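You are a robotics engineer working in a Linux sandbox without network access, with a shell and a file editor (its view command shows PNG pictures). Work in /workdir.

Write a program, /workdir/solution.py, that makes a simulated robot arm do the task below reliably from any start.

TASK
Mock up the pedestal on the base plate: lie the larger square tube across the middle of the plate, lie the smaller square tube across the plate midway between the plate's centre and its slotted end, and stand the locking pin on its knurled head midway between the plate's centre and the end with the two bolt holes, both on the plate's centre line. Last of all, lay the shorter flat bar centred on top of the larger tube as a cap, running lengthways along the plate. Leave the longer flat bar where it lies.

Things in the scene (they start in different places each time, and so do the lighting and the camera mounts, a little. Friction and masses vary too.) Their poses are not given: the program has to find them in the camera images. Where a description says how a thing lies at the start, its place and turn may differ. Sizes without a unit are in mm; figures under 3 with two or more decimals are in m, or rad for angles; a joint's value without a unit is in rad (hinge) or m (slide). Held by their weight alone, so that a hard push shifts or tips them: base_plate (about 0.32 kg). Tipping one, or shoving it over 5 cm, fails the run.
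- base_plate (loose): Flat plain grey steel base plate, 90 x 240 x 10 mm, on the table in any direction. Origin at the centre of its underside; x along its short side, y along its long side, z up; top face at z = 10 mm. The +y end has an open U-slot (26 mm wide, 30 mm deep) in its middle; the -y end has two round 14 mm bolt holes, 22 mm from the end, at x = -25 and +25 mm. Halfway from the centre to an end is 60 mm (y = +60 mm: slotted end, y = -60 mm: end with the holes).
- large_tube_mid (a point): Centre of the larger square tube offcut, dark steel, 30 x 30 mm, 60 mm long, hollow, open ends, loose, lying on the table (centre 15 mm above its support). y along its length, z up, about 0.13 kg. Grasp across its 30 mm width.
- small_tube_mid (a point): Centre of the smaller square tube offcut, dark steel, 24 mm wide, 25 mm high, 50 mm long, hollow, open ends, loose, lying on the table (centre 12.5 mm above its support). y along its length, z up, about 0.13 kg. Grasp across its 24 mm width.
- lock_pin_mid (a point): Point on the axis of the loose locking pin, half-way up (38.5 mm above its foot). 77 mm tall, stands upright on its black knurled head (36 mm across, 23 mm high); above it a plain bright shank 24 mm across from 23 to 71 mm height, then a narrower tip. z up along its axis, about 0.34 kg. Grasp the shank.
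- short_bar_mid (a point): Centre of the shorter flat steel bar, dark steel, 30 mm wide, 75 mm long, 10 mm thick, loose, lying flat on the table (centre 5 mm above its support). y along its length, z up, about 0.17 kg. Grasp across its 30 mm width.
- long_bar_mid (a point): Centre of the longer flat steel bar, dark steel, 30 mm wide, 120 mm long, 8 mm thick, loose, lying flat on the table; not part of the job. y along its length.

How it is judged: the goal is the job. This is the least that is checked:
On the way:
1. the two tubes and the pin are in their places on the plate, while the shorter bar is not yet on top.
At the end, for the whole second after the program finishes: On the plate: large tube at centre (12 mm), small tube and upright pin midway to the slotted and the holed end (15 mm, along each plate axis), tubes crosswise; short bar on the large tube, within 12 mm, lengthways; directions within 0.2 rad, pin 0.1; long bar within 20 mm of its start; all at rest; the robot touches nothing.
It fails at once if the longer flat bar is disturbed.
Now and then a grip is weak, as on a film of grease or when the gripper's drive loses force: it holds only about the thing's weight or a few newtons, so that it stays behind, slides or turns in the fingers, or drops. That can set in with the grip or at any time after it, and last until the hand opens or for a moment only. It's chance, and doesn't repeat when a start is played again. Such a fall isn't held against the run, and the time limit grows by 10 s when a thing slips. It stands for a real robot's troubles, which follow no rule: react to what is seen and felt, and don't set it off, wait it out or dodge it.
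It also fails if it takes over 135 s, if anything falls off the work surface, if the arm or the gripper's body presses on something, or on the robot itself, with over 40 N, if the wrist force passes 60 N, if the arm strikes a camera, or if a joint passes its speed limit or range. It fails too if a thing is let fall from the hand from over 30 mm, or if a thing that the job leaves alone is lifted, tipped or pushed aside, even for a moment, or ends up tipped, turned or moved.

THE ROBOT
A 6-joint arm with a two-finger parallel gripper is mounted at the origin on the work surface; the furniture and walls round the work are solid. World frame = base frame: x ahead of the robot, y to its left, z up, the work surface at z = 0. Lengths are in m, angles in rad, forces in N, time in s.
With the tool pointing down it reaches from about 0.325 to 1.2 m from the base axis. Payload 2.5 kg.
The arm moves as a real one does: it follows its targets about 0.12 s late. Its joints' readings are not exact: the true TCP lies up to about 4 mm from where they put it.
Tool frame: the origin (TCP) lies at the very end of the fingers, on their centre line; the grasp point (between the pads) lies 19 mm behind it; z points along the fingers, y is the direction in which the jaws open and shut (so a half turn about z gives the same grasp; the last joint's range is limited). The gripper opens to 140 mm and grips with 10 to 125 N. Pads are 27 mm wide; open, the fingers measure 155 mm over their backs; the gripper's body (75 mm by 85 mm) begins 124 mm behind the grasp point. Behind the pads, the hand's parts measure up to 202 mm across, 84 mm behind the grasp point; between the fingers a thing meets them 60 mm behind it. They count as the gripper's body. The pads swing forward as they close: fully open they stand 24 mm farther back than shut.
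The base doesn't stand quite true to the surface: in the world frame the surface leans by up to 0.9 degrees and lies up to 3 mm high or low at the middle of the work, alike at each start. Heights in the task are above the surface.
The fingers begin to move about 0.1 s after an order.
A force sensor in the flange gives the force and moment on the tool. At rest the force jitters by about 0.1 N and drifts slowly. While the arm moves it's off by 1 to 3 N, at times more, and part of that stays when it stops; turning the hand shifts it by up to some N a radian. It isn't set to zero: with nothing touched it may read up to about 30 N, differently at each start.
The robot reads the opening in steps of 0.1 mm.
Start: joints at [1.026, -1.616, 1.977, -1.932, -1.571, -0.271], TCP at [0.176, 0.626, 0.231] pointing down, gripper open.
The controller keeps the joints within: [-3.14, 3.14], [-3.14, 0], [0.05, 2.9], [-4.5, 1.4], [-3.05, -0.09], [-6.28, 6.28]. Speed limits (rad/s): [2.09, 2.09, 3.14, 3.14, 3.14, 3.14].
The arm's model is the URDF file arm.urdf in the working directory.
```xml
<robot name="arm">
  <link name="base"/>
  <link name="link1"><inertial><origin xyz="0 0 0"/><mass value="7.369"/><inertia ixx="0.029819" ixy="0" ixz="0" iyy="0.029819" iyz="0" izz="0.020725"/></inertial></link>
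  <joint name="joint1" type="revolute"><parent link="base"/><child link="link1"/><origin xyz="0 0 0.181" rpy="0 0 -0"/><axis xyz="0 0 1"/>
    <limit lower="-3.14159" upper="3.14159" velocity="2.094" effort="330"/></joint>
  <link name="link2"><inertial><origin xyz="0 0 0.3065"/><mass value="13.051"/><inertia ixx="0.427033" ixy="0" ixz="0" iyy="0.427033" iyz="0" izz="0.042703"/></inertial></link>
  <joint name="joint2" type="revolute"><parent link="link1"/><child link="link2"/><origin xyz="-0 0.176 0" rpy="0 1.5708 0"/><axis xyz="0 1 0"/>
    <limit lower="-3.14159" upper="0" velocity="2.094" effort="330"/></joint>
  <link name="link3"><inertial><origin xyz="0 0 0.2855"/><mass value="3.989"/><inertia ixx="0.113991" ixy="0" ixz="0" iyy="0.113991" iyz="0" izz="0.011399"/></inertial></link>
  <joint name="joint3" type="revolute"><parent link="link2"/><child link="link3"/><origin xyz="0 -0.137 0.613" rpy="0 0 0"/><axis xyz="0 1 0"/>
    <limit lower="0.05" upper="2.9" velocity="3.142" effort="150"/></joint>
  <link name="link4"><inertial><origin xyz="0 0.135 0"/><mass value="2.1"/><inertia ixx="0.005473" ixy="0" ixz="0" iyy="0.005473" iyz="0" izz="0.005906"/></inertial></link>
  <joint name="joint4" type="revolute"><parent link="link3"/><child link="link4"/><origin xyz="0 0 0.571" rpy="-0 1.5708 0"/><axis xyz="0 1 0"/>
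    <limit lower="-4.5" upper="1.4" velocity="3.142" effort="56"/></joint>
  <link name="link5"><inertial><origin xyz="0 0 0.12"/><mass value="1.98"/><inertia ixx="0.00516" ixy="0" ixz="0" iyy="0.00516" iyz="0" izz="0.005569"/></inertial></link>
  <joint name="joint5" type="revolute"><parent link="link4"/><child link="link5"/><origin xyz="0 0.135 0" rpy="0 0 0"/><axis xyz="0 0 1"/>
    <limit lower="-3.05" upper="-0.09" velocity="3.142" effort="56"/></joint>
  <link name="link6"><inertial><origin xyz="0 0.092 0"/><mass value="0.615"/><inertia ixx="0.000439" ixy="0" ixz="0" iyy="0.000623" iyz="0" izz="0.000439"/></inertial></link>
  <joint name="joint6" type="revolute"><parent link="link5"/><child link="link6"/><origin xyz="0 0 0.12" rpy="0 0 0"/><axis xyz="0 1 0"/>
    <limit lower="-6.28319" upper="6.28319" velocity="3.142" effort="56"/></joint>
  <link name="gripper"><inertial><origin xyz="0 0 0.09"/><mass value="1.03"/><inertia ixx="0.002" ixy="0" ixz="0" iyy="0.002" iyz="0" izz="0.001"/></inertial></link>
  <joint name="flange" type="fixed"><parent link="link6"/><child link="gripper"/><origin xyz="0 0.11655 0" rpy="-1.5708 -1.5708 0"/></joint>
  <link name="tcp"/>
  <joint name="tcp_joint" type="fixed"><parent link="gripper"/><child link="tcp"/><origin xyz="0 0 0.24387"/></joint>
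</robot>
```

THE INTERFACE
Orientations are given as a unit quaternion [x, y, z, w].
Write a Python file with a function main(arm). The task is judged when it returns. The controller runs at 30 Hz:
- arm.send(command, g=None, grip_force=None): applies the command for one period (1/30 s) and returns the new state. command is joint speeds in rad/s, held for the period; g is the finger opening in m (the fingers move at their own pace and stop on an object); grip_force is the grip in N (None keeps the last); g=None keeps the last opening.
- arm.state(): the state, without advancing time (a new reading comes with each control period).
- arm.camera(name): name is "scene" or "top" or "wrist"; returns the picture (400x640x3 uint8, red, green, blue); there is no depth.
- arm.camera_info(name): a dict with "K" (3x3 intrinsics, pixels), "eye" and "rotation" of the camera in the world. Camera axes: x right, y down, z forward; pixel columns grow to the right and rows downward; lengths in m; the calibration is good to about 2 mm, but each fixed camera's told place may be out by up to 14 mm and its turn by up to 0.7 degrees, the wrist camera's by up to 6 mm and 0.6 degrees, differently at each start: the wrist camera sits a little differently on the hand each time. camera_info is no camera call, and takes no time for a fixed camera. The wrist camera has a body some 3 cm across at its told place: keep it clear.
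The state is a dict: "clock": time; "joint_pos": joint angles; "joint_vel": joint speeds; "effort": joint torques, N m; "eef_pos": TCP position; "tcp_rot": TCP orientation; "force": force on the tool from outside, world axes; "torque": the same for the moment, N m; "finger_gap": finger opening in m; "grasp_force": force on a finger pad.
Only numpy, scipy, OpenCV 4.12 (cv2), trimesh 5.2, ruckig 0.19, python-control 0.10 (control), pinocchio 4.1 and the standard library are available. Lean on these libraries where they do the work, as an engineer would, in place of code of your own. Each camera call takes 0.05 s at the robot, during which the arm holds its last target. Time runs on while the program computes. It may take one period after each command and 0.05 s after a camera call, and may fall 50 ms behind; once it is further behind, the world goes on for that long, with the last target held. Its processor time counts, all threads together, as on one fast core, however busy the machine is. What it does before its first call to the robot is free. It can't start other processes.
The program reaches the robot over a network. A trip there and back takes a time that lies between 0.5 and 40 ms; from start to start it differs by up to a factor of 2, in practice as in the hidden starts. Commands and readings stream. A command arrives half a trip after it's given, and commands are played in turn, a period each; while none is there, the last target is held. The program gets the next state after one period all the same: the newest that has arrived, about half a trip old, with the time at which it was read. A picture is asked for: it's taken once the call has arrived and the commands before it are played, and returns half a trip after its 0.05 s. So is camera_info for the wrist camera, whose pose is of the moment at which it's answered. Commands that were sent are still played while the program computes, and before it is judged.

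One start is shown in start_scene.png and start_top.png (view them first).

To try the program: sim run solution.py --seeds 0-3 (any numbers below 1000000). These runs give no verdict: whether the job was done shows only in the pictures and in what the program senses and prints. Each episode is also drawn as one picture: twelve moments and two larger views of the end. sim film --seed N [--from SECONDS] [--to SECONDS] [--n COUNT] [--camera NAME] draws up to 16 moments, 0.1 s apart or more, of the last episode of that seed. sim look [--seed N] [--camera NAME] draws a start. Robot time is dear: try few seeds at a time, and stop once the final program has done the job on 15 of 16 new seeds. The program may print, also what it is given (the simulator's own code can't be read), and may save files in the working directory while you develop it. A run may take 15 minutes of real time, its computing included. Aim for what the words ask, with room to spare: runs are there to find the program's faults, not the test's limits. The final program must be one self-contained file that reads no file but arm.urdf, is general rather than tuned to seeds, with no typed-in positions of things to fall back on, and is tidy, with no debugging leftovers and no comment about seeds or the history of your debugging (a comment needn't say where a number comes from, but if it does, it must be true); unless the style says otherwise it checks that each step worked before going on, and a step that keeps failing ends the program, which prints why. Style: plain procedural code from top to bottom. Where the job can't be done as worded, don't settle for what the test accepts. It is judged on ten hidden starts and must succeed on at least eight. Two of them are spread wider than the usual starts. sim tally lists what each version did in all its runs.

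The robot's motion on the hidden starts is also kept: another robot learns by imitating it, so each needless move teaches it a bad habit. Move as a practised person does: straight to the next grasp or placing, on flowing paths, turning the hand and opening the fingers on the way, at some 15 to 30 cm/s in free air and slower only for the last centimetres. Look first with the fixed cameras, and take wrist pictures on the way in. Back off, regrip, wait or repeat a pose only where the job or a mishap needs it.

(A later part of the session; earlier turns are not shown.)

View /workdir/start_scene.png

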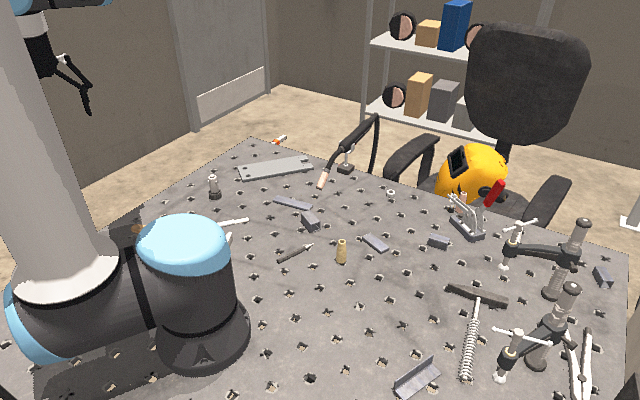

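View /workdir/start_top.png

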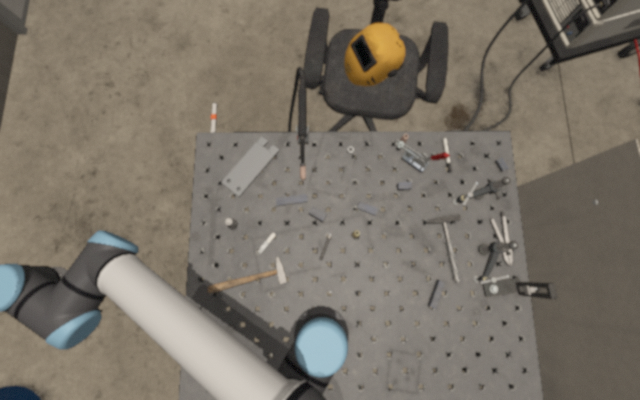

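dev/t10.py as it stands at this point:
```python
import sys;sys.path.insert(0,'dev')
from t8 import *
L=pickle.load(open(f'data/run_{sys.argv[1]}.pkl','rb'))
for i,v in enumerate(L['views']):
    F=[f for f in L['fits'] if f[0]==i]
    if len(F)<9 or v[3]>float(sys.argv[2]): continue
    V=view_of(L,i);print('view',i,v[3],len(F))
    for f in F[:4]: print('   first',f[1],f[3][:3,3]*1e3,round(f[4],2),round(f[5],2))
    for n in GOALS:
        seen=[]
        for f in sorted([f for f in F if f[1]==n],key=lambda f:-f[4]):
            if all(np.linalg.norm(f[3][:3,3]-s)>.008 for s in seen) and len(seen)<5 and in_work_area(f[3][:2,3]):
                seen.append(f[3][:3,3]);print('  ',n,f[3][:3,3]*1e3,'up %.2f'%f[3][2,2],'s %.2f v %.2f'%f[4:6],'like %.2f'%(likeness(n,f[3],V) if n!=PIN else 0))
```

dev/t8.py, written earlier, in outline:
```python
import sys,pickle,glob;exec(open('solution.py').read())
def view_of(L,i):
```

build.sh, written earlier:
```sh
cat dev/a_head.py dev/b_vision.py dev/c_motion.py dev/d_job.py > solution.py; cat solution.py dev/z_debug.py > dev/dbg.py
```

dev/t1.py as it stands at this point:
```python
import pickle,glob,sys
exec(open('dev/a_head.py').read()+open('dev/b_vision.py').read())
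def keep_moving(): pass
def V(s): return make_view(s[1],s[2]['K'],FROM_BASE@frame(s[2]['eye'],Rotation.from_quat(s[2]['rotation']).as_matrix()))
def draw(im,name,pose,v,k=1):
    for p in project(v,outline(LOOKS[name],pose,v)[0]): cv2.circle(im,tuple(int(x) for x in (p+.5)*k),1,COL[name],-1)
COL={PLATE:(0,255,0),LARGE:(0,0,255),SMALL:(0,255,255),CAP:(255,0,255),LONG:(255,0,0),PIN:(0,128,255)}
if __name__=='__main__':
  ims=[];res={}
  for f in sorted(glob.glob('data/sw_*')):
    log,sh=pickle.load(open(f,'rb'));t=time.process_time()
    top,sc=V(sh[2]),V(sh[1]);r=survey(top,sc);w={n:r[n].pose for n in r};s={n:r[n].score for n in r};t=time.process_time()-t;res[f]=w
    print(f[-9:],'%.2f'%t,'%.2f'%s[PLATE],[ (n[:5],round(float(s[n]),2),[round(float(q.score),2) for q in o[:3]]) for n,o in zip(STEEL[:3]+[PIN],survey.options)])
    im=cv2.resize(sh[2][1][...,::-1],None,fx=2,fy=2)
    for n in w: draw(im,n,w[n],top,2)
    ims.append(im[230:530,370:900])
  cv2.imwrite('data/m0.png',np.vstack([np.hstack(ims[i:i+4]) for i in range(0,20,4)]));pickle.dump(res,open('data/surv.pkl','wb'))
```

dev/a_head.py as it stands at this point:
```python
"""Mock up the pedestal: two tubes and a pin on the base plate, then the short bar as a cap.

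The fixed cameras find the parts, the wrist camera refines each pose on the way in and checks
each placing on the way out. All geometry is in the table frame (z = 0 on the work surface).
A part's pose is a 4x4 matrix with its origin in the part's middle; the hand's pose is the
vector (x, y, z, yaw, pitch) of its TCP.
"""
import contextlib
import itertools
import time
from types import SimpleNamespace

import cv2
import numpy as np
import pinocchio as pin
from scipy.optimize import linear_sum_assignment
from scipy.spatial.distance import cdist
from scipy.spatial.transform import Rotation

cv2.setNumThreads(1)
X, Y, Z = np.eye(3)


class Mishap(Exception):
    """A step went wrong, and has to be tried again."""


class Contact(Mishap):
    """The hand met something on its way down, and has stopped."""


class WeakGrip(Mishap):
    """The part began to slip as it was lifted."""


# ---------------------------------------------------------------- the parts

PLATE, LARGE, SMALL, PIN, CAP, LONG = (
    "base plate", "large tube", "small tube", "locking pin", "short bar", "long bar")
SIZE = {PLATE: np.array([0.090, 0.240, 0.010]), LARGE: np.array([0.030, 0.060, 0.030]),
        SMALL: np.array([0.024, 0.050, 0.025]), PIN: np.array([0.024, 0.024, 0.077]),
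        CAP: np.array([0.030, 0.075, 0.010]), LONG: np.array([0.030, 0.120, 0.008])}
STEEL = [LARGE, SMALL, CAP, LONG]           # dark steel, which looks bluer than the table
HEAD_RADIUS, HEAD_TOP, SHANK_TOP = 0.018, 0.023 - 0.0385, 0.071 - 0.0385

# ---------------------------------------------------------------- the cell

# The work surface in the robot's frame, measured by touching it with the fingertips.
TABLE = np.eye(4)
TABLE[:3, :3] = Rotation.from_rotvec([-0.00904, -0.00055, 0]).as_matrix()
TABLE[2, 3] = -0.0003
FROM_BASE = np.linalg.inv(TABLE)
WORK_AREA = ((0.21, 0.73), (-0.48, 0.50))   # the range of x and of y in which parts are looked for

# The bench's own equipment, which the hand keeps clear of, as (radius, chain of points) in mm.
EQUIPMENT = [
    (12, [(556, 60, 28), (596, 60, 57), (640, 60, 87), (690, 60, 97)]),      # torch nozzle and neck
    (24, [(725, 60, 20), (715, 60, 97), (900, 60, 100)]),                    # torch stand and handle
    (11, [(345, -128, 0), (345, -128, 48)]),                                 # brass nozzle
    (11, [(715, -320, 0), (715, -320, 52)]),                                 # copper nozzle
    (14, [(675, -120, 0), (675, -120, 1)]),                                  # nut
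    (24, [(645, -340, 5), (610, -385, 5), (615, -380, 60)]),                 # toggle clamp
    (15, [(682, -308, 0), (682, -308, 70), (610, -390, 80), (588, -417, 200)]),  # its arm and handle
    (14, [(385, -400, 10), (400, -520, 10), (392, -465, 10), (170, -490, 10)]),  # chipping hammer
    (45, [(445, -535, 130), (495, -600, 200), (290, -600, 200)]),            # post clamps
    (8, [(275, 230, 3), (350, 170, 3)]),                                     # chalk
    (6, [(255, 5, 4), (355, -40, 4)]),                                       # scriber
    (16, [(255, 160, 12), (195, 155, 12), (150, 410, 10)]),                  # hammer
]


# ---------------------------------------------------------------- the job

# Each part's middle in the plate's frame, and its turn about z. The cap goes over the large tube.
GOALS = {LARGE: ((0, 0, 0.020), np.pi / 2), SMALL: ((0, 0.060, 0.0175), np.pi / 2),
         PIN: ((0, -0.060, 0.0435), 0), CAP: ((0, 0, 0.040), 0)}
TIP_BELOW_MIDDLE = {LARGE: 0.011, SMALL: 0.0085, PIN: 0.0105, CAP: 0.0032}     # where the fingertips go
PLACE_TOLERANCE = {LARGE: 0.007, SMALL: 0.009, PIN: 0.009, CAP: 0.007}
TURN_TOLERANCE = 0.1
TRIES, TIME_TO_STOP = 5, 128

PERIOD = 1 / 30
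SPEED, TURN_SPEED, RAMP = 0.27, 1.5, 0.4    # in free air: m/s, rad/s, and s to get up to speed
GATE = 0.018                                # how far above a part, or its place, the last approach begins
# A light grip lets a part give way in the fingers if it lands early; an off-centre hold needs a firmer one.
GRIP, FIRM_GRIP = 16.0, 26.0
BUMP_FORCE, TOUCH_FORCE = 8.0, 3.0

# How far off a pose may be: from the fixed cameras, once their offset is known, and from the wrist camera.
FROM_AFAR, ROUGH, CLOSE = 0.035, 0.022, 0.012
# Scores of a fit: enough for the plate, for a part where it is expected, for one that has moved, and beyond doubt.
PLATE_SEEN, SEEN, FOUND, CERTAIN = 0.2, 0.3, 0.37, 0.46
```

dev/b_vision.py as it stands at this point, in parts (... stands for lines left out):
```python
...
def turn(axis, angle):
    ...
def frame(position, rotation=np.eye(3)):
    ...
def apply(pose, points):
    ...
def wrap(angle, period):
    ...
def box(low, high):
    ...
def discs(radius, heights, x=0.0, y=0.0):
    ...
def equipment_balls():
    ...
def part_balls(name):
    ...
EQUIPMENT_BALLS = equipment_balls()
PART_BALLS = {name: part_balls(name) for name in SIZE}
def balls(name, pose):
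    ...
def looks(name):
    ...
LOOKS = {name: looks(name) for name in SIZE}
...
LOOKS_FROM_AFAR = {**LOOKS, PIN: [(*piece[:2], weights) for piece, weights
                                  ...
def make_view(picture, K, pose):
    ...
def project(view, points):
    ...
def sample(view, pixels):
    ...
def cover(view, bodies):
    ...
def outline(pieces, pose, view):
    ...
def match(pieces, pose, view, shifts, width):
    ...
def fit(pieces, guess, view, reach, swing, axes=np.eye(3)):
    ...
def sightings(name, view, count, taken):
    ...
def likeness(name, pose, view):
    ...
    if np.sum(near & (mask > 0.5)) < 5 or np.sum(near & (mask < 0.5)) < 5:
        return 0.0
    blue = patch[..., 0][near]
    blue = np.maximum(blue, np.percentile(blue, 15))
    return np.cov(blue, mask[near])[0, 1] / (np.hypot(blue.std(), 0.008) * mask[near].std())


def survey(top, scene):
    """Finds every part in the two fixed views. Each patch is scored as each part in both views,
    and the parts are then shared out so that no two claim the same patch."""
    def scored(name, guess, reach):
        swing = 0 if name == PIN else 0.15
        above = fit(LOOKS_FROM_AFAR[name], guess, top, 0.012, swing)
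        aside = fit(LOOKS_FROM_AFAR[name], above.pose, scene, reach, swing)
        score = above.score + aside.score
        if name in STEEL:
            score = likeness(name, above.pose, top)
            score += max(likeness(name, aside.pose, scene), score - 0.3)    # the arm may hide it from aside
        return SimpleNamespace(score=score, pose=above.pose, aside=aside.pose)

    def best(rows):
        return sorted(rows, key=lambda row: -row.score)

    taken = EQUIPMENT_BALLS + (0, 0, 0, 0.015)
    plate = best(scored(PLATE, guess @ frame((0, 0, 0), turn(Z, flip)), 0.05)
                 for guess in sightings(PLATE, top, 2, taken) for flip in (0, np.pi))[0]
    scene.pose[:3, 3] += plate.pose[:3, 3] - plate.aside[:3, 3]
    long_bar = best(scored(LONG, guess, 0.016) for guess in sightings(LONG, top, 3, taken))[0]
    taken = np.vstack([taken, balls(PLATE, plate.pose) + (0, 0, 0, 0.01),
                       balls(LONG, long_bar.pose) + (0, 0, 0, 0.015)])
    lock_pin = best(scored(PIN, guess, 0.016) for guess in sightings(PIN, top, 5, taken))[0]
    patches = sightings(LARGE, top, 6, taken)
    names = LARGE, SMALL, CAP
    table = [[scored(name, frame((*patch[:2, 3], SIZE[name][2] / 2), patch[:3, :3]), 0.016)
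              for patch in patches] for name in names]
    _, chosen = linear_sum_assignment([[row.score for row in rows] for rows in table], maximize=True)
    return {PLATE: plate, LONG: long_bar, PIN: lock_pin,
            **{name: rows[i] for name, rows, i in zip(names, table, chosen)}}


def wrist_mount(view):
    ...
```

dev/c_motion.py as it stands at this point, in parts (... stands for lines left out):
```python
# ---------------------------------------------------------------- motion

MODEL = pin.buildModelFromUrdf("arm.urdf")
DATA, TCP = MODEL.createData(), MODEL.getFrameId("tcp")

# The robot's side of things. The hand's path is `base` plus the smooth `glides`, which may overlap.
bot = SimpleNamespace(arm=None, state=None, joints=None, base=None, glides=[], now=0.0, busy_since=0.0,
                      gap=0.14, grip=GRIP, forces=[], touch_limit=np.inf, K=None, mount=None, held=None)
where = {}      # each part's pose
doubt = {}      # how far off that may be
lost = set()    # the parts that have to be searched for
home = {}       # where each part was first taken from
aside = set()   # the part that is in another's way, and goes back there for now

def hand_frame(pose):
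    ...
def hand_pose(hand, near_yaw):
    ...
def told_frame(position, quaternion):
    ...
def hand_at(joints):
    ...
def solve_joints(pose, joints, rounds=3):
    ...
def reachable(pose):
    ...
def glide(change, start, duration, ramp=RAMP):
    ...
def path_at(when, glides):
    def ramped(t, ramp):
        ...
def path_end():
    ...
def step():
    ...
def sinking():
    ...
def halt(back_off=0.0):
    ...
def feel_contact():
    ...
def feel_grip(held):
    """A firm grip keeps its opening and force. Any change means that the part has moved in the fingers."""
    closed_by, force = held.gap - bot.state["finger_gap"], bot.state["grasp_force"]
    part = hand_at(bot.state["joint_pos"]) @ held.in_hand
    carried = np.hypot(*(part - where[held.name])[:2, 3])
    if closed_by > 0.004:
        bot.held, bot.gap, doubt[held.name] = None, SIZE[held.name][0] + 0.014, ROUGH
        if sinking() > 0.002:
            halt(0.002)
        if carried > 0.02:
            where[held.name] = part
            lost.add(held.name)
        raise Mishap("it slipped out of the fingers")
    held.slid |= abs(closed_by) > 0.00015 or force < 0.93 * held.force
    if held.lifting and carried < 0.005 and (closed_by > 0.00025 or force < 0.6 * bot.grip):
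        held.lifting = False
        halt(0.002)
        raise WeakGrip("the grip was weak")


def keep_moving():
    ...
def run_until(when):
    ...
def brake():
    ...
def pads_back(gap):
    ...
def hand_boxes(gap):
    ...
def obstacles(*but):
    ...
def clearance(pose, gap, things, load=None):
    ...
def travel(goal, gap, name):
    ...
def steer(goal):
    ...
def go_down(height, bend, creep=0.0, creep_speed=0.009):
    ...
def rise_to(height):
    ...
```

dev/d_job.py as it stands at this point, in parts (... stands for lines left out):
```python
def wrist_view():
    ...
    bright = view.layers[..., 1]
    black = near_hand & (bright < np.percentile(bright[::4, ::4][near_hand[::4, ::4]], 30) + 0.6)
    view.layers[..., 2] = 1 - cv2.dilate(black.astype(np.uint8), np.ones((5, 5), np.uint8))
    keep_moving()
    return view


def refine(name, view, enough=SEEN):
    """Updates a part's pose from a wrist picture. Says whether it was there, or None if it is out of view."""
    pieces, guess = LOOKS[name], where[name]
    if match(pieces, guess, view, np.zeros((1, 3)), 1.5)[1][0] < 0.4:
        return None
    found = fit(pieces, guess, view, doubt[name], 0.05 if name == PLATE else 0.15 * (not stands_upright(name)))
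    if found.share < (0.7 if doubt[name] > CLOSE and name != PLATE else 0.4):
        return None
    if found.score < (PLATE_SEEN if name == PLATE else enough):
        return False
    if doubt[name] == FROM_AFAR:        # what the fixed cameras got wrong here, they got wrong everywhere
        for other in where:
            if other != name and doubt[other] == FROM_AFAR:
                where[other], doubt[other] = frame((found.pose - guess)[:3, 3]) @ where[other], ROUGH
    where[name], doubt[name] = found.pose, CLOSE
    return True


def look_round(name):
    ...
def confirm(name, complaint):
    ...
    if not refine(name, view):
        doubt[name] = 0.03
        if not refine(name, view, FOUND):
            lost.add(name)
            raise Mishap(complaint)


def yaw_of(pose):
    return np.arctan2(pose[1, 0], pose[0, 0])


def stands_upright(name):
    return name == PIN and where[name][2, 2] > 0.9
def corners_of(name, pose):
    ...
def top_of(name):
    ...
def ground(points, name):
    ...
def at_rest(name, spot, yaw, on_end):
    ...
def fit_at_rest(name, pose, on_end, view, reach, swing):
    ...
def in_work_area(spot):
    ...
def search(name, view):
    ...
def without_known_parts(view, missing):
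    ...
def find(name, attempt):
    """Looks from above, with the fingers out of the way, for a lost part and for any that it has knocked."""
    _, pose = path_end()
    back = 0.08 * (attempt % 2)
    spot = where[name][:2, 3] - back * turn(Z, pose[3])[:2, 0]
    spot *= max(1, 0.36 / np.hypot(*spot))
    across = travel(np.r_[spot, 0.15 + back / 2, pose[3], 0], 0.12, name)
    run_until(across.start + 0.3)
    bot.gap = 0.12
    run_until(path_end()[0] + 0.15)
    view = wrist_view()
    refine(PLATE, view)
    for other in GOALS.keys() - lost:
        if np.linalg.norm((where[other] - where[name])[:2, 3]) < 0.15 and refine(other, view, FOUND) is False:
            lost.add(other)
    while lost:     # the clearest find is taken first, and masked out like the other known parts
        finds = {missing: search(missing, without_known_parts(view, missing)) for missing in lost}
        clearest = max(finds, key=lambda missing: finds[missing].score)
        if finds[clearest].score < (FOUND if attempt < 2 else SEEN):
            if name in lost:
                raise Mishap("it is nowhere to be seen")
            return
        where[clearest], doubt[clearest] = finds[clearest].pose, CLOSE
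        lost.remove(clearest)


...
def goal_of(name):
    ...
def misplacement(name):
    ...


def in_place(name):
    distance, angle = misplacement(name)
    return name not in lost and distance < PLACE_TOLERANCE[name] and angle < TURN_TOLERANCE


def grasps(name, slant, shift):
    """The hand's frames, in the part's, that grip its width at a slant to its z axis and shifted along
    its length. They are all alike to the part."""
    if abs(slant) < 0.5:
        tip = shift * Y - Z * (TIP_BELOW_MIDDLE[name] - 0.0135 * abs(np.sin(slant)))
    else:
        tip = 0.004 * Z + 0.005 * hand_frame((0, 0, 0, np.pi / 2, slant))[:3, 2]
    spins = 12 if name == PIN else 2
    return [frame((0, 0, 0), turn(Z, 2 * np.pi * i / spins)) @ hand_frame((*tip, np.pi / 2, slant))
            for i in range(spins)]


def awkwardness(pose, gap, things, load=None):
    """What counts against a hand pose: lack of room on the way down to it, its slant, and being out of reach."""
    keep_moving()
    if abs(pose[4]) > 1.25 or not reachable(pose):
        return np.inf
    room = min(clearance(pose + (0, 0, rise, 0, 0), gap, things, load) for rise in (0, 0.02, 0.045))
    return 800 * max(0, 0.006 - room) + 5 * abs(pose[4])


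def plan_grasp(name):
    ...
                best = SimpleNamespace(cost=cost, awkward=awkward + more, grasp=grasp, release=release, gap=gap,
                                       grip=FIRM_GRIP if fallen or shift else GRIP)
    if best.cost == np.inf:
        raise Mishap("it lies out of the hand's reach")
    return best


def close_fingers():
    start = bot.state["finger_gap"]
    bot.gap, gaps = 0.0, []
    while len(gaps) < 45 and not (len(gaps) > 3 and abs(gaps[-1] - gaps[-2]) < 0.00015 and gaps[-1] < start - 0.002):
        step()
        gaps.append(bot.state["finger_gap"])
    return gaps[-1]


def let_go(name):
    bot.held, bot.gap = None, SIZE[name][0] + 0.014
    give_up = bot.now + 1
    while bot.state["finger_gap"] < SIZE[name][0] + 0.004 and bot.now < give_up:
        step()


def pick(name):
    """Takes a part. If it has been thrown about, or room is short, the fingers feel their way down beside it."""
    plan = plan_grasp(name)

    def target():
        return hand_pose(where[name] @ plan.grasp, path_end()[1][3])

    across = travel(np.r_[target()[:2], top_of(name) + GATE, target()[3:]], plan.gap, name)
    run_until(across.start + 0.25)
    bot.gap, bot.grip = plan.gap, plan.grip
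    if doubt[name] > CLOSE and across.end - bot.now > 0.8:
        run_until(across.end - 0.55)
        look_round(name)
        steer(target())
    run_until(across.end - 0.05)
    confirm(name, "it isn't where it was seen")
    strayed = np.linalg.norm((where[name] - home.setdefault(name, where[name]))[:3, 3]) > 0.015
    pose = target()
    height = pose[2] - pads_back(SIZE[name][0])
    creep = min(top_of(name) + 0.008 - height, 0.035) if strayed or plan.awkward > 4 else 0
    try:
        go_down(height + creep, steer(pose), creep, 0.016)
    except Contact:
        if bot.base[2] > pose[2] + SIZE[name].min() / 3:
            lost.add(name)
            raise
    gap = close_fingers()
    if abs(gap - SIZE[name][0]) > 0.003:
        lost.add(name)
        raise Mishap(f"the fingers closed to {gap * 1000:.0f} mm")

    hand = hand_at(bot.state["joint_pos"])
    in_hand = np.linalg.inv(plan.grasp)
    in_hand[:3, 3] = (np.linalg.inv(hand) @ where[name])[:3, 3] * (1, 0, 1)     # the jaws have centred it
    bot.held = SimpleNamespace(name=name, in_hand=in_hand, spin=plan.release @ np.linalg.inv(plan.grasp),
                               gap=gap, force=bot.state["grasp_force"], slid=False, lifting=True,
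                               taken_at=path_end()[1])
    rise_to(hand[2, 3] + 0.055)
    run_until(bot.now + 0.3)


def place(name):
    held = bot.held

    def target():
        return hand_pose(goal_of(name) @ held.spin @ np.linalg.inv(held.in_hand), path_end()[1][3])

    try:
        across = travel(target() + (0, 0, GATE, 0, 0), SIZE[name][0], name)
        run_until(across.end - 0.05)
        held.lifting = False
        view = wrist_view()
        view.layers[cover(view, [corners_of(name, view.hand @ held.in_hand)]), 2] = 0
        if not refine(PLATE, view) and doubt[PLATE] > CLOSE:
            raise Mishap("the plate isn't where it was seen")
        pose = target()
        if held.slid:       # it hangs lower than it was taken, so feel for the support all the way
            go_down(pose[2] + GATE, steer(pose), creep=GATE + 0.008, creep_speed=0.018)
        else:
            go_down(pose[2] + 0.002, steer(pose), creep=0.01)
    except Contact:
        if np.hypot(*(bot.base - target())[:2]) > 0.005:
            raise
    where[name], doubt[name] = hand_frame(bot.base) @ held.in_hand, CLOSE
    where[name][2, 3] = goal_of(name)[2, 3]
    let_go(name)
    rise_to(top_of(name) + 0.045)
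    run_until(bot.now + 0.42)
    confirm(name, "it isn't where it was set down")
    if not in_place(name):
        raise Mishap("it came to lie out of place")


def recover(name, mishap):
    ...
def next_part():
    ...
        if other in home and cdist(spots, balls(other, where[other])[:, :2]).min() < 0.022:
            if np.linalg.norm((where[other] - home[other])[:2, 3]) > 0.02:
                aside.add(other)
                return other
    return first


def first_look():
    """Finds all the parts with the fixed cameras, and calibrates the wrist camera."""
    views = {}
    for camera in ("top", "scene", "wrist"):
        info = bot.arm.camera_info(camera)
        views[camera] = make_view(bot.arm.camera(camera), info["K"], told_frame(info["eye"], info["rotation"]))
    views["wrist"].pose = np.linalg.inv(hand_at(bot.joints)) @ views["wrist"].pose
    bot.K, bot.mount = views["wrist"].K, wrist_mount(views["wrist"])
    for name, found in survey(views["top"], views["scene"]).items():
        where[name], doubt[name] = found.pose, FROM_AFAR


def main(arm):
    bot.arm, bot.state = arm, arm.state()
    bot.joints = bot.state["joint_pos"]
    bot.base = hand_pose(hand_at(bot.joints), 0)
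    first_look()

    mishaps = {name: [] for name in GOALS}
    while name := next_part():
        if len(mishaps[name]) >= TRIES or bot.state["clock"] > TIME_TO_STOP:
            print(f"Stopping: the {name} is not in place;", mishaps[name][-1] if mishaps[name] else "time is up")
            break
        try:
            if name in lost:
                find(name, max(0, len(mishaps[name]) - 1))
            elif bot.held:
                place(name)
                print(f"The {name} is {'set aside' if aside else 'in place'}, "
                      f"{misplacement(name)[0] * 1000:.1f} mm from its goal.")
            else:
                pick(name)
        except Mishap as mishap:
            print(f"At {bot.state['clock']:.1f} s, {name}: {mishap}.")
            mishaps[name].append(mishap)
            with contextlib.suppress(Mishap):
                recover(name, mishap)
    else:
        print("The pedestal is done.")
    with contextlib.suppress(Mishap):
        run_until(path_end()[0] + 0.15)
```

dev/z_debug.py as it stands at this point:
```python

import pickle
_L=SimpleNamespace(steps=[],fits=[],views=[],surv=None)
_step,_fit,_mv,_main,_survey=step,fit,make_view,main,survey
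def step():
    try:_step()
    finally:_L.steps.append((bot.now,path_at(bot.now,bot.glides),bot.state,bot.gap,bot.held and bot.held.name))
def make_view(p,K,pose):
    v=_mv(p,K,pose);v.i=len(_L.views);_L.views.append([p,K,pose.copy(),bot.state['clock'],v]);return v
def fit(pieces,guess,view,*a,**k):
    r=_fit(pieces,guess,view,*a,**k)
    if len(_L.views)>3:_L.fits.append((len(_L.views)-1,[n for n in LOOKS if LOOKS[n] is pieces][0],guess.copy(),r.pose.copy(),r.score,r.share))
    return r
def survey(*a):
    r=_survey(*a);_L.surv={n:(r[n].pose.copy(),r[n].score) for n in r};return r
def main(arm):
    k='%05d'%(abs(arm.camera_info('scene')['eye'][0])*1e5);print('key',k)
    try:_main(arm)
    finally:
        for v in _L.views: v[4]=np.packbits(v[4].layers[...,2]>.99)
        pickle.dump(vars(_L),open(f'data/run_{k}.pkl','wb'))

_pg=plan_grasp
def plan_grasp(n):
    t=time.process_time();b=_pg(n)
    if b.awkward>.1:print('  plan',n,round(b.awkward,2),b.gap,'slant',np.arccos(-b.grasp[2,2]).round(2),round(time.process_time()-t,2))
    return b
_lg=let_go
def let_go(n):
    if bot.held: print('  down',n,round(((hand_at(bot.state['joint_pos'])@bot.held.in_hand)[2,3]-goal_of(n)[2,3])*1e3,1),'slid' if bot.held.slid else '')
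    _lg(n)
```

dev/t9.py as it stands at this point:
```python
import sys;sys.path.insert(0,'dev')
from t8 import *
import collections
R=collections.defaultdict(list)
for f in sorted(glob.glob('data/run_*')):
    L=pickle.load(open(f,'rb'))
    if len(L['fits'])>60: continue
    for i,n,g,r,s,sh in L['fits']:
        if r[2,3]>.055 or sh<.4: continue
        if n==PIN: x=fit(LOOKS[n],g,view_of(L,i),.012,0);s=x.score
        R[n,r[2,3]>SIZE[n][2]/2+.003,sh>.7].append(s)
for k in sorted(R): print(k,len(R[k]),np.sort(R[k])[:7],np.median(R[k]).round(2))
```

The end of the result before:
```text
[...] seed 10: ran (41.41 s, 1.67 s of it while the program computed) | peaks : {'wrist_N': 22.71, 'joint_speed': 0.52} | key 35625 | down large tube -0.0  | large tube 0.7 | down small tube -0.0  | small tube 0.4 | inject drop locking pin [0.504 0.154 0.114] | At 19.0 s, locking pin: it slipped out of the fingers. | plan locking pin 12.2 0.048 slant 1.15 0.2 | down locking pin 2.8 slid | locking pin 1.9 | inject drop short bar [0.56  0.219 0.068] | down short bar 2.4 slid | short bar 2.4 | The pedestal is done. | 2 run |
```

```bash
cd /workdir; python3 dev/t10.py 33235 80;  python3 - <<'E'
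import pickle,cv2,numpy as np
V=pickle.load(open('data/run_33235.pkl','rb'))['views'];V=[v for v in V if v[3]>29][:12];print([v[3] for v in V])
cv2.imwrite('data/m.png',np.vstack([np.hstack([cv2.resize(v[0][60:360,160:520,::-1],None,fx=1.4,fy=1.4) for v in V[i:i+4]]) for i in (0,4,8)]))
E
```

View /workdir/data/m.png

```text
view 17 31.8083 220
   first base plate [607.86 306.75   5.  ] 0.41 1.0
   first locking pin [568.37 359.47  48.5 ] 0.57 1.0
   first small tube [637.71 254.84  22.5 ] 0.56 1.0
   first large tube [599.01 301.81  25.  ] 0.2 1.0
   large tube [625.09 282.35  25.  ] up 1.00 s 0.39 v 0.85 like 0.18
   large tube [603.22 348.67  25.  ] up 1.00 s 0.31 v 0.71 like 0.65
   large tube [601.75 326.64  40.  ] up 0.00 s 0.30 v 0.82 like 0.52
   large tube [626.47 279.2   50.  ] up 1.00 s 0.26 v 0.75 like 0.23
   large tube [617.59 275.02  40.  ] up 0.00 s 0.25 v 0.71 like 0.01
   small tube [637.71 254.84  22.5 ] up 1.00 s 0.56 v 1.00 like 0.77
   locking pin [568.37 359.47  48.5 ] up 1.00 s 0.57 v 1.00 like 0.00
   short bar [602.43 348.46  15.  ] up 1.00 s 0.47 v 0.82 like 0.75
   short bar [633.58 284.68  40.  ] up 1.00 s 0.29 v 0.82 like 0.17
   short bar [629.11 285.8   15.  ] up 1.00 s 0.27 v 0.77 like 0.17
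   short bar [606.13 296.    15.  ] up 1.00 s 0.25 v 0.91 like 0.18
   short bar [574.67 308.63  15.  ] up 1.00 s 0.20 v 0.96 like 0.21
view 19 43.925 10
   first base plate [610.76 306.3    5.  ] 0.44 0.76
   first locking pin [573.93 366.33  48.5 ] 0.51 1.0
   first small tube [640.64 254.11  22.5 ] 0.46 1.0
   first large tube [628.67 281.92  25.  ] 0.39 1.0
   large tube [628.67 281.92  25.  ] up 1.00 s 0.39 v 1.00 like 0.19
   small tube [640.64 254.11  22.5 ] up 1.00 s 0.46 v 1.00 like 0.79
   locking pin [573.93 366.33  48.5 ] up 1.00 s 0.51 v 1.00 like 0.00
   short bar [606.1  348.06  15.  ] up 1.00 s 0.52 v 0.79 like 0.88
view 24 58.5 12
   first base plate [605.35 305.27   5.  ] 0.38 0.92
   first locking pin [568.78 364.89  48.5 ] 0.54 0.69
   first small tube [637.21 252.12  22.5 ] 0.53 1.0
   first large tube [623.12 280.96  25.  ] 0.41 0.78
   large tube [623.12 280.96  25.  ] up 1.00 s 0.41 v 0.78 like 0.24
   large tube [636.99 286.72  40.  ] up 0.00 s 0.34 v 0.71 like 0.19
   small tube [637.21 252.12  22.5 ] up 1.00 s 0.53 v 1.00 like 0.77
   locking pin [568.78 364.89  48.5 ] up 1.00 s 0.54 v 0.69 like 0.00
view 26 63.075 12
   first base plate [605.64 305.72   5.  ] 0.43 1.0
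   first locking pin [568.78 365.3   48.5 ] 0.48 1.0
   first small tube [635.43 255.4   22.5 ] 0.52 1.0
   first large tube [622.41 282.3   25.  ] 0.39 0.71
   large tube [622.22 282.18  25.  ] up 1.00 s 0.39 v 0.71 like 0.15
   large tube [609.36 276.58  40.  ] up 0.00 s 0.33 v 0.78 like 0.08
   small tube [635.43 255.4   22.5 ] up 1.00 s 0.52 v 1.00 like 0.80
   locking pin [568.78 365.3   48.5 ] up 1.00 s 0.48 v 1.00 like 0.00
view 28 66.1417 12
   first base plate [605.37 305.58   5.  ] 0.38 0.91
   first locking pin [568.78 364.61  48.5 ] 0.55 0.71
   first small tube [636.39 254.37  22.5 ] 0.49 1.0
   first large tube [623.1  281.27  25.  ] 0.4 0.71
   large tube [623.1  281.27  25.  ] up 1.00 s 0.40 v 0.71 like 0.26
   large tube [636.81 287.26  40.  ] up 0.00 s 0.33 v 0.71 like 0.21
   small tube [636.39 254.37  22.5 ] up 1.00 s 0.49 v 1.00 like 0.77
   locking pin [568.78 364.61  48.5 ] up 1.00 s 0.55 v 0.71 like 0.00
view 30 69.4083 12
   first base plate [605.66 305.58   5.  ] 0.43 1.0
   first locking pin [568.78 365.03  48.5 ] 0.48 1.0
   first small tube [635.67 255.73  22.5 ] 0.53 1.0
   first large tube [622.4  281.69  25.  ] 0.39 0.71
   large tube [622.46 281.84  25.  ] up 1.00 s 0.40 v 0.71 like 0.16
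   large tube [609.34 276.56  40.  ] up 0.00 s 0.31 v 0.78 like 0.07
   small tube [635.67 255.73  22.5 ] up 1.00 s 0.53 v 1.00 like 0.81
   locking pin [568.78 365.03  48.5 ] up 1.00 s 0.48 v 1.00 like 0.00
[29.05, 31.8083, 41.075, 43.925, 45.0, 50.3167, 51.9333, 54.9167, 58.5, 59.3583, 63.075, 64.0583]
```

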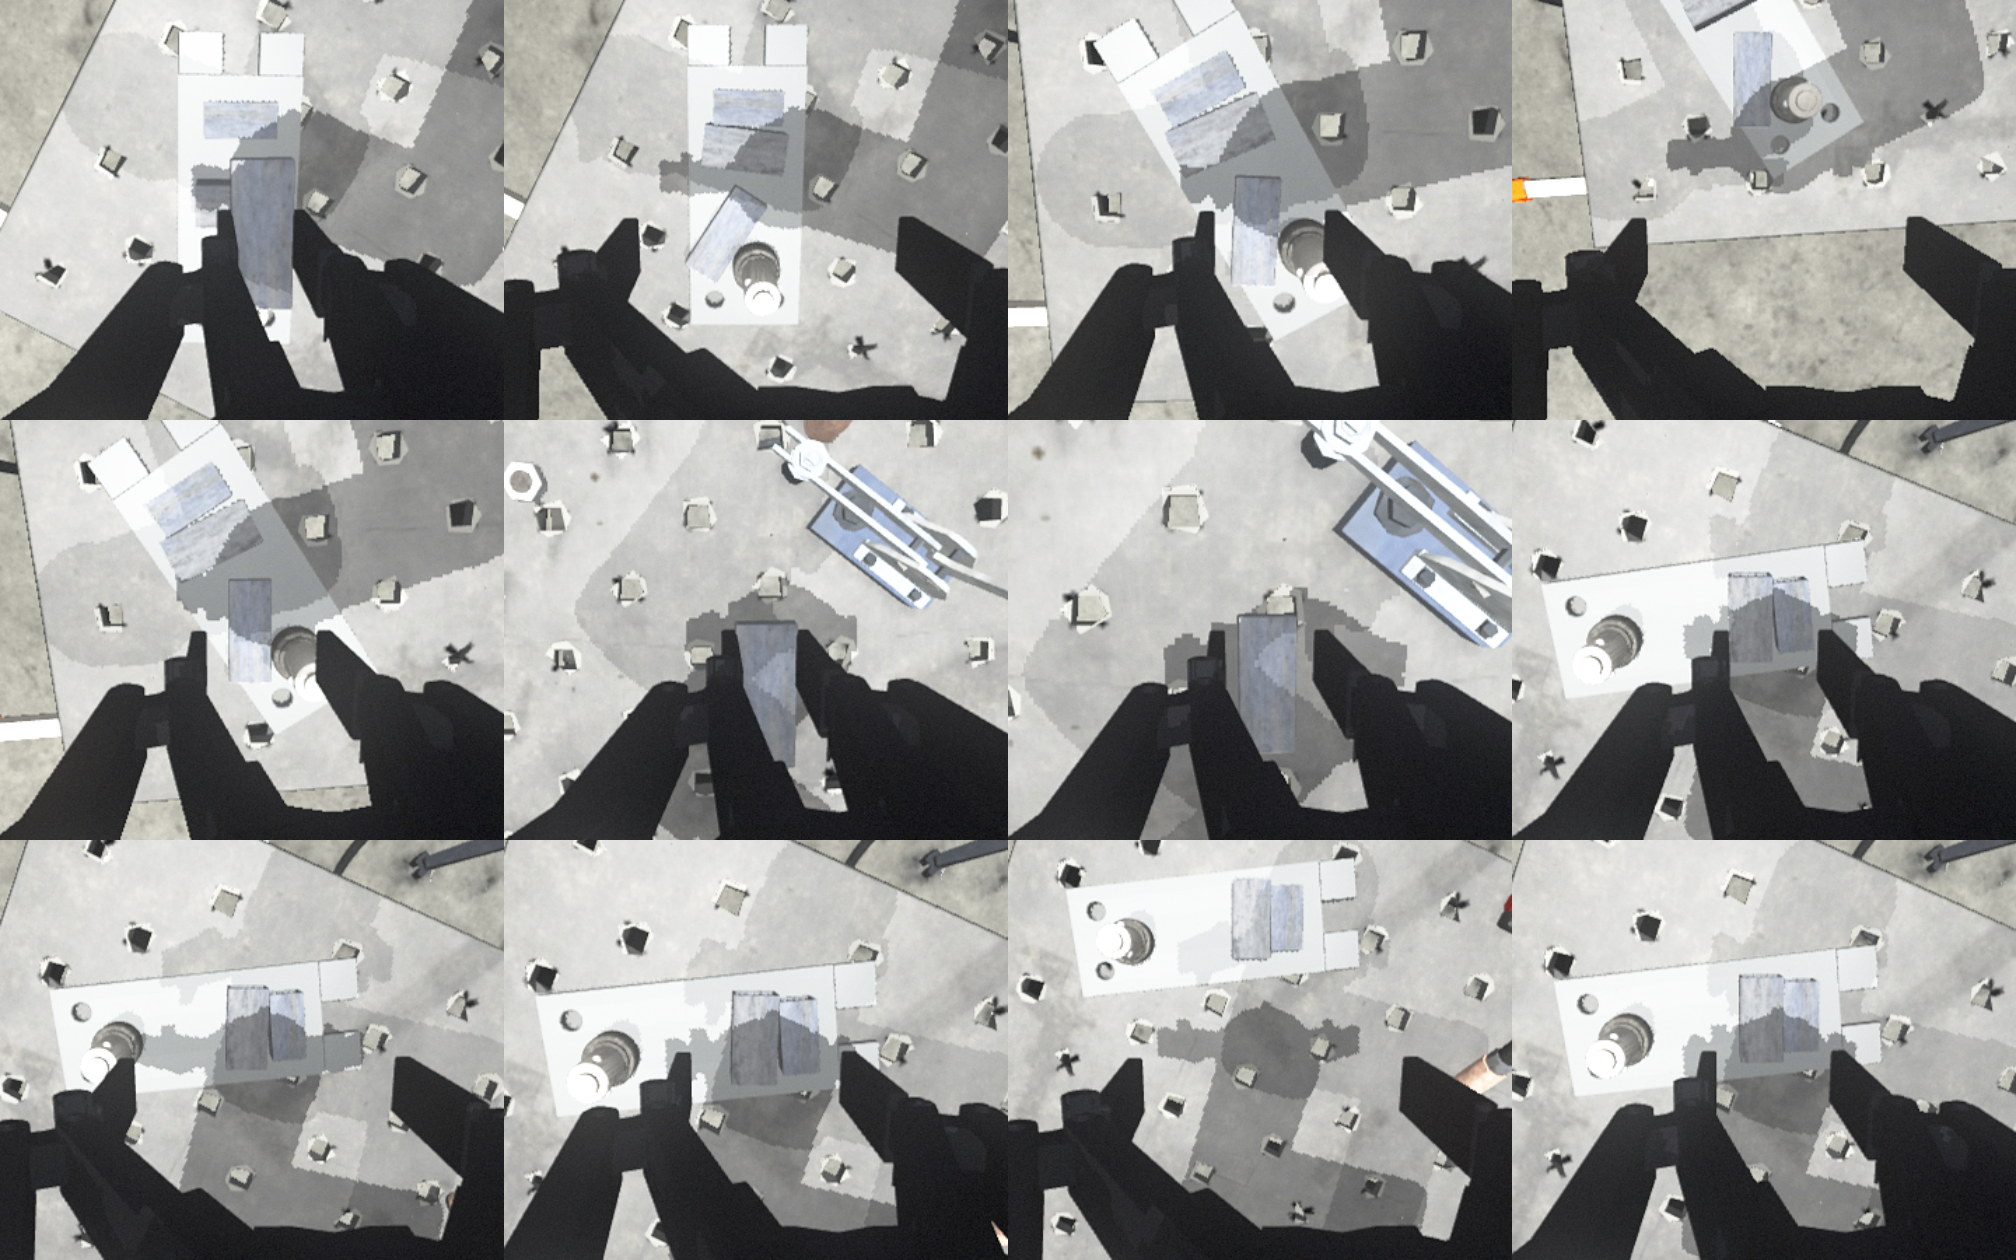

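```bash
cd /workdir; python3 - <<'E'
def rep(s,a,b,n=1):
    assert s.count(a)==n,(a,s.count(a));return s.replace(a,b)
h=open('dev/a_head.py').read()
h=rep(h,"SMALL: 0.009, PIN: 0.009","SMALL: 0.008, PIN: 0.008")
open('dev/a_head.py','w').write(h)
v=open('dev/b_vision.py').read()
v=rep(v,'''def survey(top, scene):''','''def register(view):
    """Corrects a fixed camera's told place, so that the two yellow-metal nozzles on the bench appear where they are."""
    nozzles = [np.vstack([discs(radius / 1000, [z / 1000], x / 1000, y / 1000) for x, y, z in chain[:2]])
               for radius, chain in (TORCH, BRASS_NOZZLE)]
    middle = np.vstack(nozzles).mean(axis=0)
    found = fit([(vertices - middle, False, (-1, 0, 0)) for vertices in nozzles], frame(middle), view, 0.04, 0)
    if found.score > FOUND:
        view.pose[:3, 3] += middle - found.pose[:3, 3]
    return found


def survey(top, scene):''')
v=rep(v,"    taken = EQUIPMENT_BALLS +","    register(top)\n    taken = EQUIPMENT_BALLS +")
open('dev/b_vision.py','w').write(v)
h=open('dev/a_head.py').read()
h=rep(h,'''EQUIPMENT = [
    (12, [(556, 60, 28), (596, 60, 57), (640, 60, 87), (690, 60, 97)]),      # torch nozzle and neck
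''','''TORCH = 12, [(556, 60, 28), (596, 60, 57), (640, 60, 87), (690, 60, 97)]
BRASS_NOZZLE = 11, [(345, -128, 0), (345, -128, 48)]
EQUIPMENT = [
    TORCH, BRASS_NOZZLE,
''')
h=rep(h,"    (11, [(345, -128, 0), (345, -128, 48)]),                                 # brass nozzle\n","")
open('dev/a_head.py','w').write(h)

m=open('dev/c_motion.py').read()
m=rep(m,"bot.held, bot.gap, doubt[held.name] = None, SIZE[held.name][0] + 0.014, ROUGH","bot.held, bot.gap, doubt[held.name] = None, bot.width + 0.014, ROUGH")
m=rep(m,"gap=0.14, grip=GRIP, forces=[], touch_limit=np.inf, K=None, mount=None, held=None)","gap=0.14, grip=GRIP, width=0.03, held=None, forces=[], touch_limit=np.inf, K=None, mount=None)")
open('dev/c_motion.py','w').write(m)

j=open('dev/d_job.py').read()
a=j.index("def grasps(");b=j.index("def awkwardness")
j=j[:a]+'''def holds(name, fallen):
    """Ways to hold a part, plainest first: (the axis gripped along, slant to its z axis, shift along it, fuss)."""
    if fallen:
        return [(0, slant, 0, 0) for slant in (0.8, -0.8, 1.15, -1.15)]
    slants, shift = (0, 0.2, -0.2, 0.4, -0.4), 0.27 * SIZE[name][1]
    if name == PIN:
        return [(0, slant, 0, 0) for slant in slants]
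    return ([(0, slant, by, 1.5 * (by != 0)) for slant in slants for by in (0, shift, -shift)]
            + [(1, slant, 0, 4) for slant in slants[:3]])


def grasps(name, axis, slant, shift):
    """The hand's frames, in the part's, for one way of holding it. They are all alike to the part."""
    yaw = 0 if axis else np.pi / 2
    if abs(slant) < 0.5:
        tip = shift * Y - Z * (TIP_BELOW_MIDDLE[name] - 0.0135 * abs(np.sin(slant)))
    else:
        tip = 0.004 * Z + 0.005 * hand_frame((0, 0, 0, yaw, slant))[:3, 2]
    spins = 12 if name == PIN else 2
    return [frame((0, 0, 0), turn(Z, 2 * np.pi * i / spins)) @ hand_frame((*tip, yaw, slant)) for i in range(spins)]


'''+j[b:]
a=j.index("def plan_grasp(");b=j.index("def close_fingers")
j=j[:a]+'''def within_reach(*poses):
    return all(reachable(pose) for a, b in itertools.pairwise(poses) for pose in np.linspace(a, b, 6))


def plan_grasp(name):
    """Chooses how to take a part and how to set it down, for room first and then for the least turning.
    The hand slants, or grips off centre or end to end, only to dodge something or to right a fallen part."""
    _, here = path_end()
    bottom = corners_of(name, where[name])[:, 2].min()
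    at_pick = obstacles(name, *[other for other in where if top_of(other) < bottom + 0.002])
    at_place = obstacles(name, PLATE, *[LARGE] * (name == CAP))
    fallen = where[name][2, 2] < 0.7
    best = SimpleNamespace(cost=np.inf, awkward=np.inf)
    for axis, slant, shift, fuss in holds(name, fallen):
        if best.awkward <= fuss + 10 * abs(slant) * (not fallen) + 0.1:
            continue
        width, picks, places = SIZE[name][axis], [], []
        for grasp in grasps(name, axis, slant, shift):
            if abs((where[name] @ grasp)[2, 1]) < 0.05:     # the jaws have to be level
                pose = hand_pose(where[name] @ grasp, here[3])
                picks.append((grasp, pose, awkwardness(pose, width + 0.024, at_pick), width + 0.024))
                if picks[-1][2] > 5 * abs(pose[4]):
                    picks.append((grasp, pose, 1 + awkwardness(pose, width + 0.014, at_pick), width + 0.014))
            pose = hand_pose(goal_of(name) @ grasp, here[3])
            places.append((grasp, pose, awkwardness(pose, width + 0.014, at_place, (name, np.linalg.inv(grasp)))))
        for (grasp, start, at_start, gap), (release, end, at_end) in itertools.product(picks, places):
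            end = np.r_[end[:3], start[3] + wrap(end[3] - start[3], 2 * np.pi), end[4]]
            awkward = fuss + at_start + at_end
            cost = awkward + abs(start[3] - here[3]) + abs(end[3] - start[3]) + max(0, abs(end[3]) - 2)
            if cost < best.cost and (not fallen or within_reach(here, start, end)):
                best = SimpleNamespace(cost=cost, awkward=awkward, grasp=grasp, release=release, width=width,
                                       gap=gap, grip=FIRM_GRIP if fallen or shift else GRIP)
    if best.cost == np.inf:
        raise Mishap("it lies out of the hand's reach")
    return best


'''+j[b:]
j=rep(j,'''def let_go(name):
    bot.held, bot.gap = None, SIZE[name][0] + 0.014''','''def let_go():
    bot.held, bot.gap = None, max(bot.gap, bot.width + 0.014)''')
j=rep(j,'< SIZE[name][0] + 0.004 and','< bot.width + 0.004 and')
j=rep(j,"let_go(name)","let_go()",2)
j=rep(j,"bot.gap, bot.grip = plan.gap, plan.grip","bot.gap, bot.grip, bot.width = plan.gap, plan.grip, plan.width")
j=rep(j,"pads_back(SIZE[name][0])","pads_back(plan.width)")
j=rep(j,"abs(gap - SIZE[name][0])","abs(gap - plan.width)")
j=rep(j,"0, 0), SIZE[name][0], name)","0, 0), bot.width, name)")
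open('dev/d_job.py','w').write(j)
z=open('dev/z_debug.py').read()
z=z.replace("def let_go(n):\n","def let_go():\n    n=bot.held and bot.held.name\n").replace("_lg(n)","_lg()")
open('dev/z_debug.py','w').write(z)
E
sh dev/build.sh; cat > dev/t11.py <<'E'
import sys;sys.path.insert(0,'dev')
from t8 import *
for f in sorted(glob.glob('data/run_*')):
    L=pickle.load(open(f,'rb'));top,sc=[make_view(v[0],v[1],v[2].copy()) for v in L['views'][:2]]
    r=register(make_view(*L['views'][0][:2],L['views'][0][2].copy()));S=survey(top,sc);o=[]
    for n in S:
        F=[x for x in L['fits'] if x[1]==n and x[4]>.36 and x[5]>.7]
        if F:o.append(np.linalg.norm((F[0][3]-S[n].pose)[:2,3])*1e3)
    print(f[-9:-4],round(r.score,2),np.round(o),np.round([S[n].score for n in S],2))
E
python3 dev/t11.py
```

```text
32330 0.66 [1. 5. 5. 6. 9. 3.] [0.94 1.85 1.26 1.71 1.78 1.8 ]
32335 0.72 [5. 6. 1. 6. 6. 8.] [0.87 1.85 1.31 1.7  1.84 1.81]
32813 0.71 [5. 9. 2. 1. 8.] [0.95 1.86 1.32 1.73 1.82 1.64]
33225 0.7 [4. 6. 4. 0. 3.] [0.99 1.85 1.25 1.62 1.81 1.83]
33235 0.69 [ 8.  8. 12.  4.  2.  2.] [0.95 1.87 1.26 1.71 1.79 1.81]
33803 0.71 [1. 5. 2. 7. 6. 7.] [0.94 1.88 1.32 1.6  1.85 1.82]
33968 0.68 [6. 7. 6. 6.] [0.86 1.85 1.15 1.47 1.82 1.82]
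34235 0.71 [3. 5. 3. 8. 6. 5.] [0.88 1.86 1.22 1.68 1.71 1.76]
34297 0.72 [2. 3. 6. 4. 4.] [0.91 1.87 1.16 1.68 1.79 1.8 ]
35020 0.72 [6. 7. 4. 4. 3.] [0.97 1.88 1.14 1.72 1.82 1.81]
35133 0.72 [1. 3. 6. 2. 4. 2.] [0.94 1.87 1.25 1.69 1.84 1.82]
35320 0.68 [4. 3. 3. 6. 3. 5.] [0.93 1.85 1.13 1.64 1.8  1.8 ]
35625 0.7 [4. 2. 4. 2. 3. 5.] [0.86 1.84 1.19 1.32 1.8  1.82]
35709 0.68 [3. 4. 6. 1. 6.] [1.   1.86 1.16 1.75 1.74 1.78]
35906 0.7 [2. 2. 4. 2. 0. 4.] [1.01 1.87 1.33 1.71 1.81 1.82]
36424 0.65 [8. 2. 5. 3. 2. 5.] [0.93 1.85 1.24 1.7  1.77 1.81]
```

```bash
cd /workdir; python3 - <<'E'
def rep(s,a,b,n=1):
    assert s.count(a)==n,(a,s.count(a));return s.replace(a,b)
h=open('dev/a_head.py').read()
h=rep(h,'''# How far off a pose may be: from the fixed cameras, once their offset is known, and from the wrist camera.
FROM_AFAR, ROUGH, CLOSE = 0.035, 0.022, 0.012''','''# How far round its last known pose a part is looked for: once seen from the wrist, before that, and failing that.
CLOSE, ROUGH, WIDE = 0.012, 0.02, 0.035''')
open('dev/a_head.py','w').write(h)
v=open('dev/b_vision.py').read()
v=rep(v,"found.pose[:3, 3]\n    return found\n","found.pose[:3, 3]\n")
open('dev/b_vision.py','w').write(v)
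j=open('dev/d_job.py').read()
a=j.index("def refine(");b=j.index("def yaw_of")
j=j[:a]+'''def refine(name, view, enough):
    """Updates a part's pose from a wrist picture. Says whether it was there, or None if it is out of view."""
    swing = 0.05 if name == PLATE else 0 if stands_upright(name) else 0.15
    found = fit(LOOKS[name], where[name], view, doubt[name], swing)
    if found.share < 0.45:
        return None
    if found.score >= enough:
        where[name], doubt[name] = found.pose, CLOSE
    return bool(found.score >= enough)


def confirm(name, complaint):
    """Takes a close look at a part that should be under the hand."""
    view = wrist_view()
    if not refine(name, view, SEEN):
        doubt[name] = WIDE
        if not refine(name, view, FOUND):
            lost.add(name)
            raise Mishap(complaint)


'''+j[b:]
j=rep(j,'''    if doubt[name] > CLOSE and across.end - bot.now > 0.8:
        run_until(across.end - 0.55)
        look_round(name)
        steer(target())
''','')
j=rep(j,"    refine(PLATE, view)\n","    refine(PLATE, view, PLATE_SEEN)\n")
j=rep(j,'''        if not refine(PLATE, view) and doubt[PLATE] > CLOSE:
''','''        if not refine(PLATE, view, PLATE_SEEN) and doubt[PLATE] > CLOSE:
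            doubt[PLATE] = WIDE
''')
j=rep(j,'''def first_look():
    """Finds all the parts with the fixed cameras, and calibrates the wrist camera."""''','''def first_look():
    """Finds the parts with the fixed cameras, and calibrates the wrist camera. Returns those it can't make out."""''')
j=rep(j,'''    for name, found in survey(views["top"], views["scene"]).items():
        where[name], doubt[name] = found.pose, FROM_AFAR
''','''    finds = survey(views["top"], views["scene"])
    for name, found in finds.items():
        where[name], doubt[name] = found.pose, ROUGH
    return [name for name, found in finds.items() if found.score < 0.5]
''')
j=rep(j,"    first_look()\n",'''    if unseen := first_look():
        print("Stopping: the fixed cameras don't show the", " or the ".join(unseen))
        return
''')
open('dev/d_job.py','w').write(j)
E
sh dev/build.sh; cat > dev/t12.py <<'E'
import sys;sys.path.insert(0,'dev')
from t8 import *
import collections
rng=np.random.default_rng(0);R=collections.defaultdict(list);T=collections.defaultdict(list)
for f in sorted(glob.glob('data/run_*')):
    L=pickle.load(open(f,'rb'));cnt=collections.Counter(x[0] for x in L['fits'])
    for i,n,g,r,s,sh in L['fits']:
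        if cnt[i]>4 or s<.33 or r[2,3]>.055 or r[2,2]<.99 or n==LONG: continue
        v=view_of(L,i)
        if np.linalg.norm((v.pose-r)[:2,3])>.12 or v.pose[2,3]>.4: continue
        r=fit(LOOKS[n],r,v,.012,.05*(n!=PIN)).pose
        for k in range(4):
            q=frame(r[:3,3]+np.r_[rng.uniform(-.011,.011,2),0],turn(Z,rng.uniform(-.08,.08)*(.3 if n==PLATE else 1))@r[:3,:3]);t=time.process_time()
            x=fit(LOOKS[n],q,v,ROUGH,0 if n==PIN else .05 if n==PLATE else .15);T[n].append(time.process_time()-t);R[n].append(np.linalg.norm((x.pose-r)[:3,3])*1e3)
for n in R: print(n,len(R[n]),np.sort(R[n])[-8:],np.median(R[n]).round(2),'t',np.mean(T[n]).round(3))
E
python3 dev/t12.py
```

```text
large tube 152 [ 0.55  0.56  0.65  0.68  1.18  1.2   1.23 27.63] 0.15 t 0.033
base plate 192 [0.41 0.42 0.42 0.45 0.45 0.46 0.46 0.54] 0.16 t 0.047
small tube 144 [0.27 0.27 0.27 0.3  0.36 0.37 0.45 0.47] 0.11 t 0.031
locking pin 120 [0.44 0.45 0.49 0.5  0.8  0.84 0.87 0.88] 0.19 t 0.006
short bar 140 [ 1.24  1.34  6.61 16.54 16.61 16.71 17.36 17.55] 0.16 t 0.042
```

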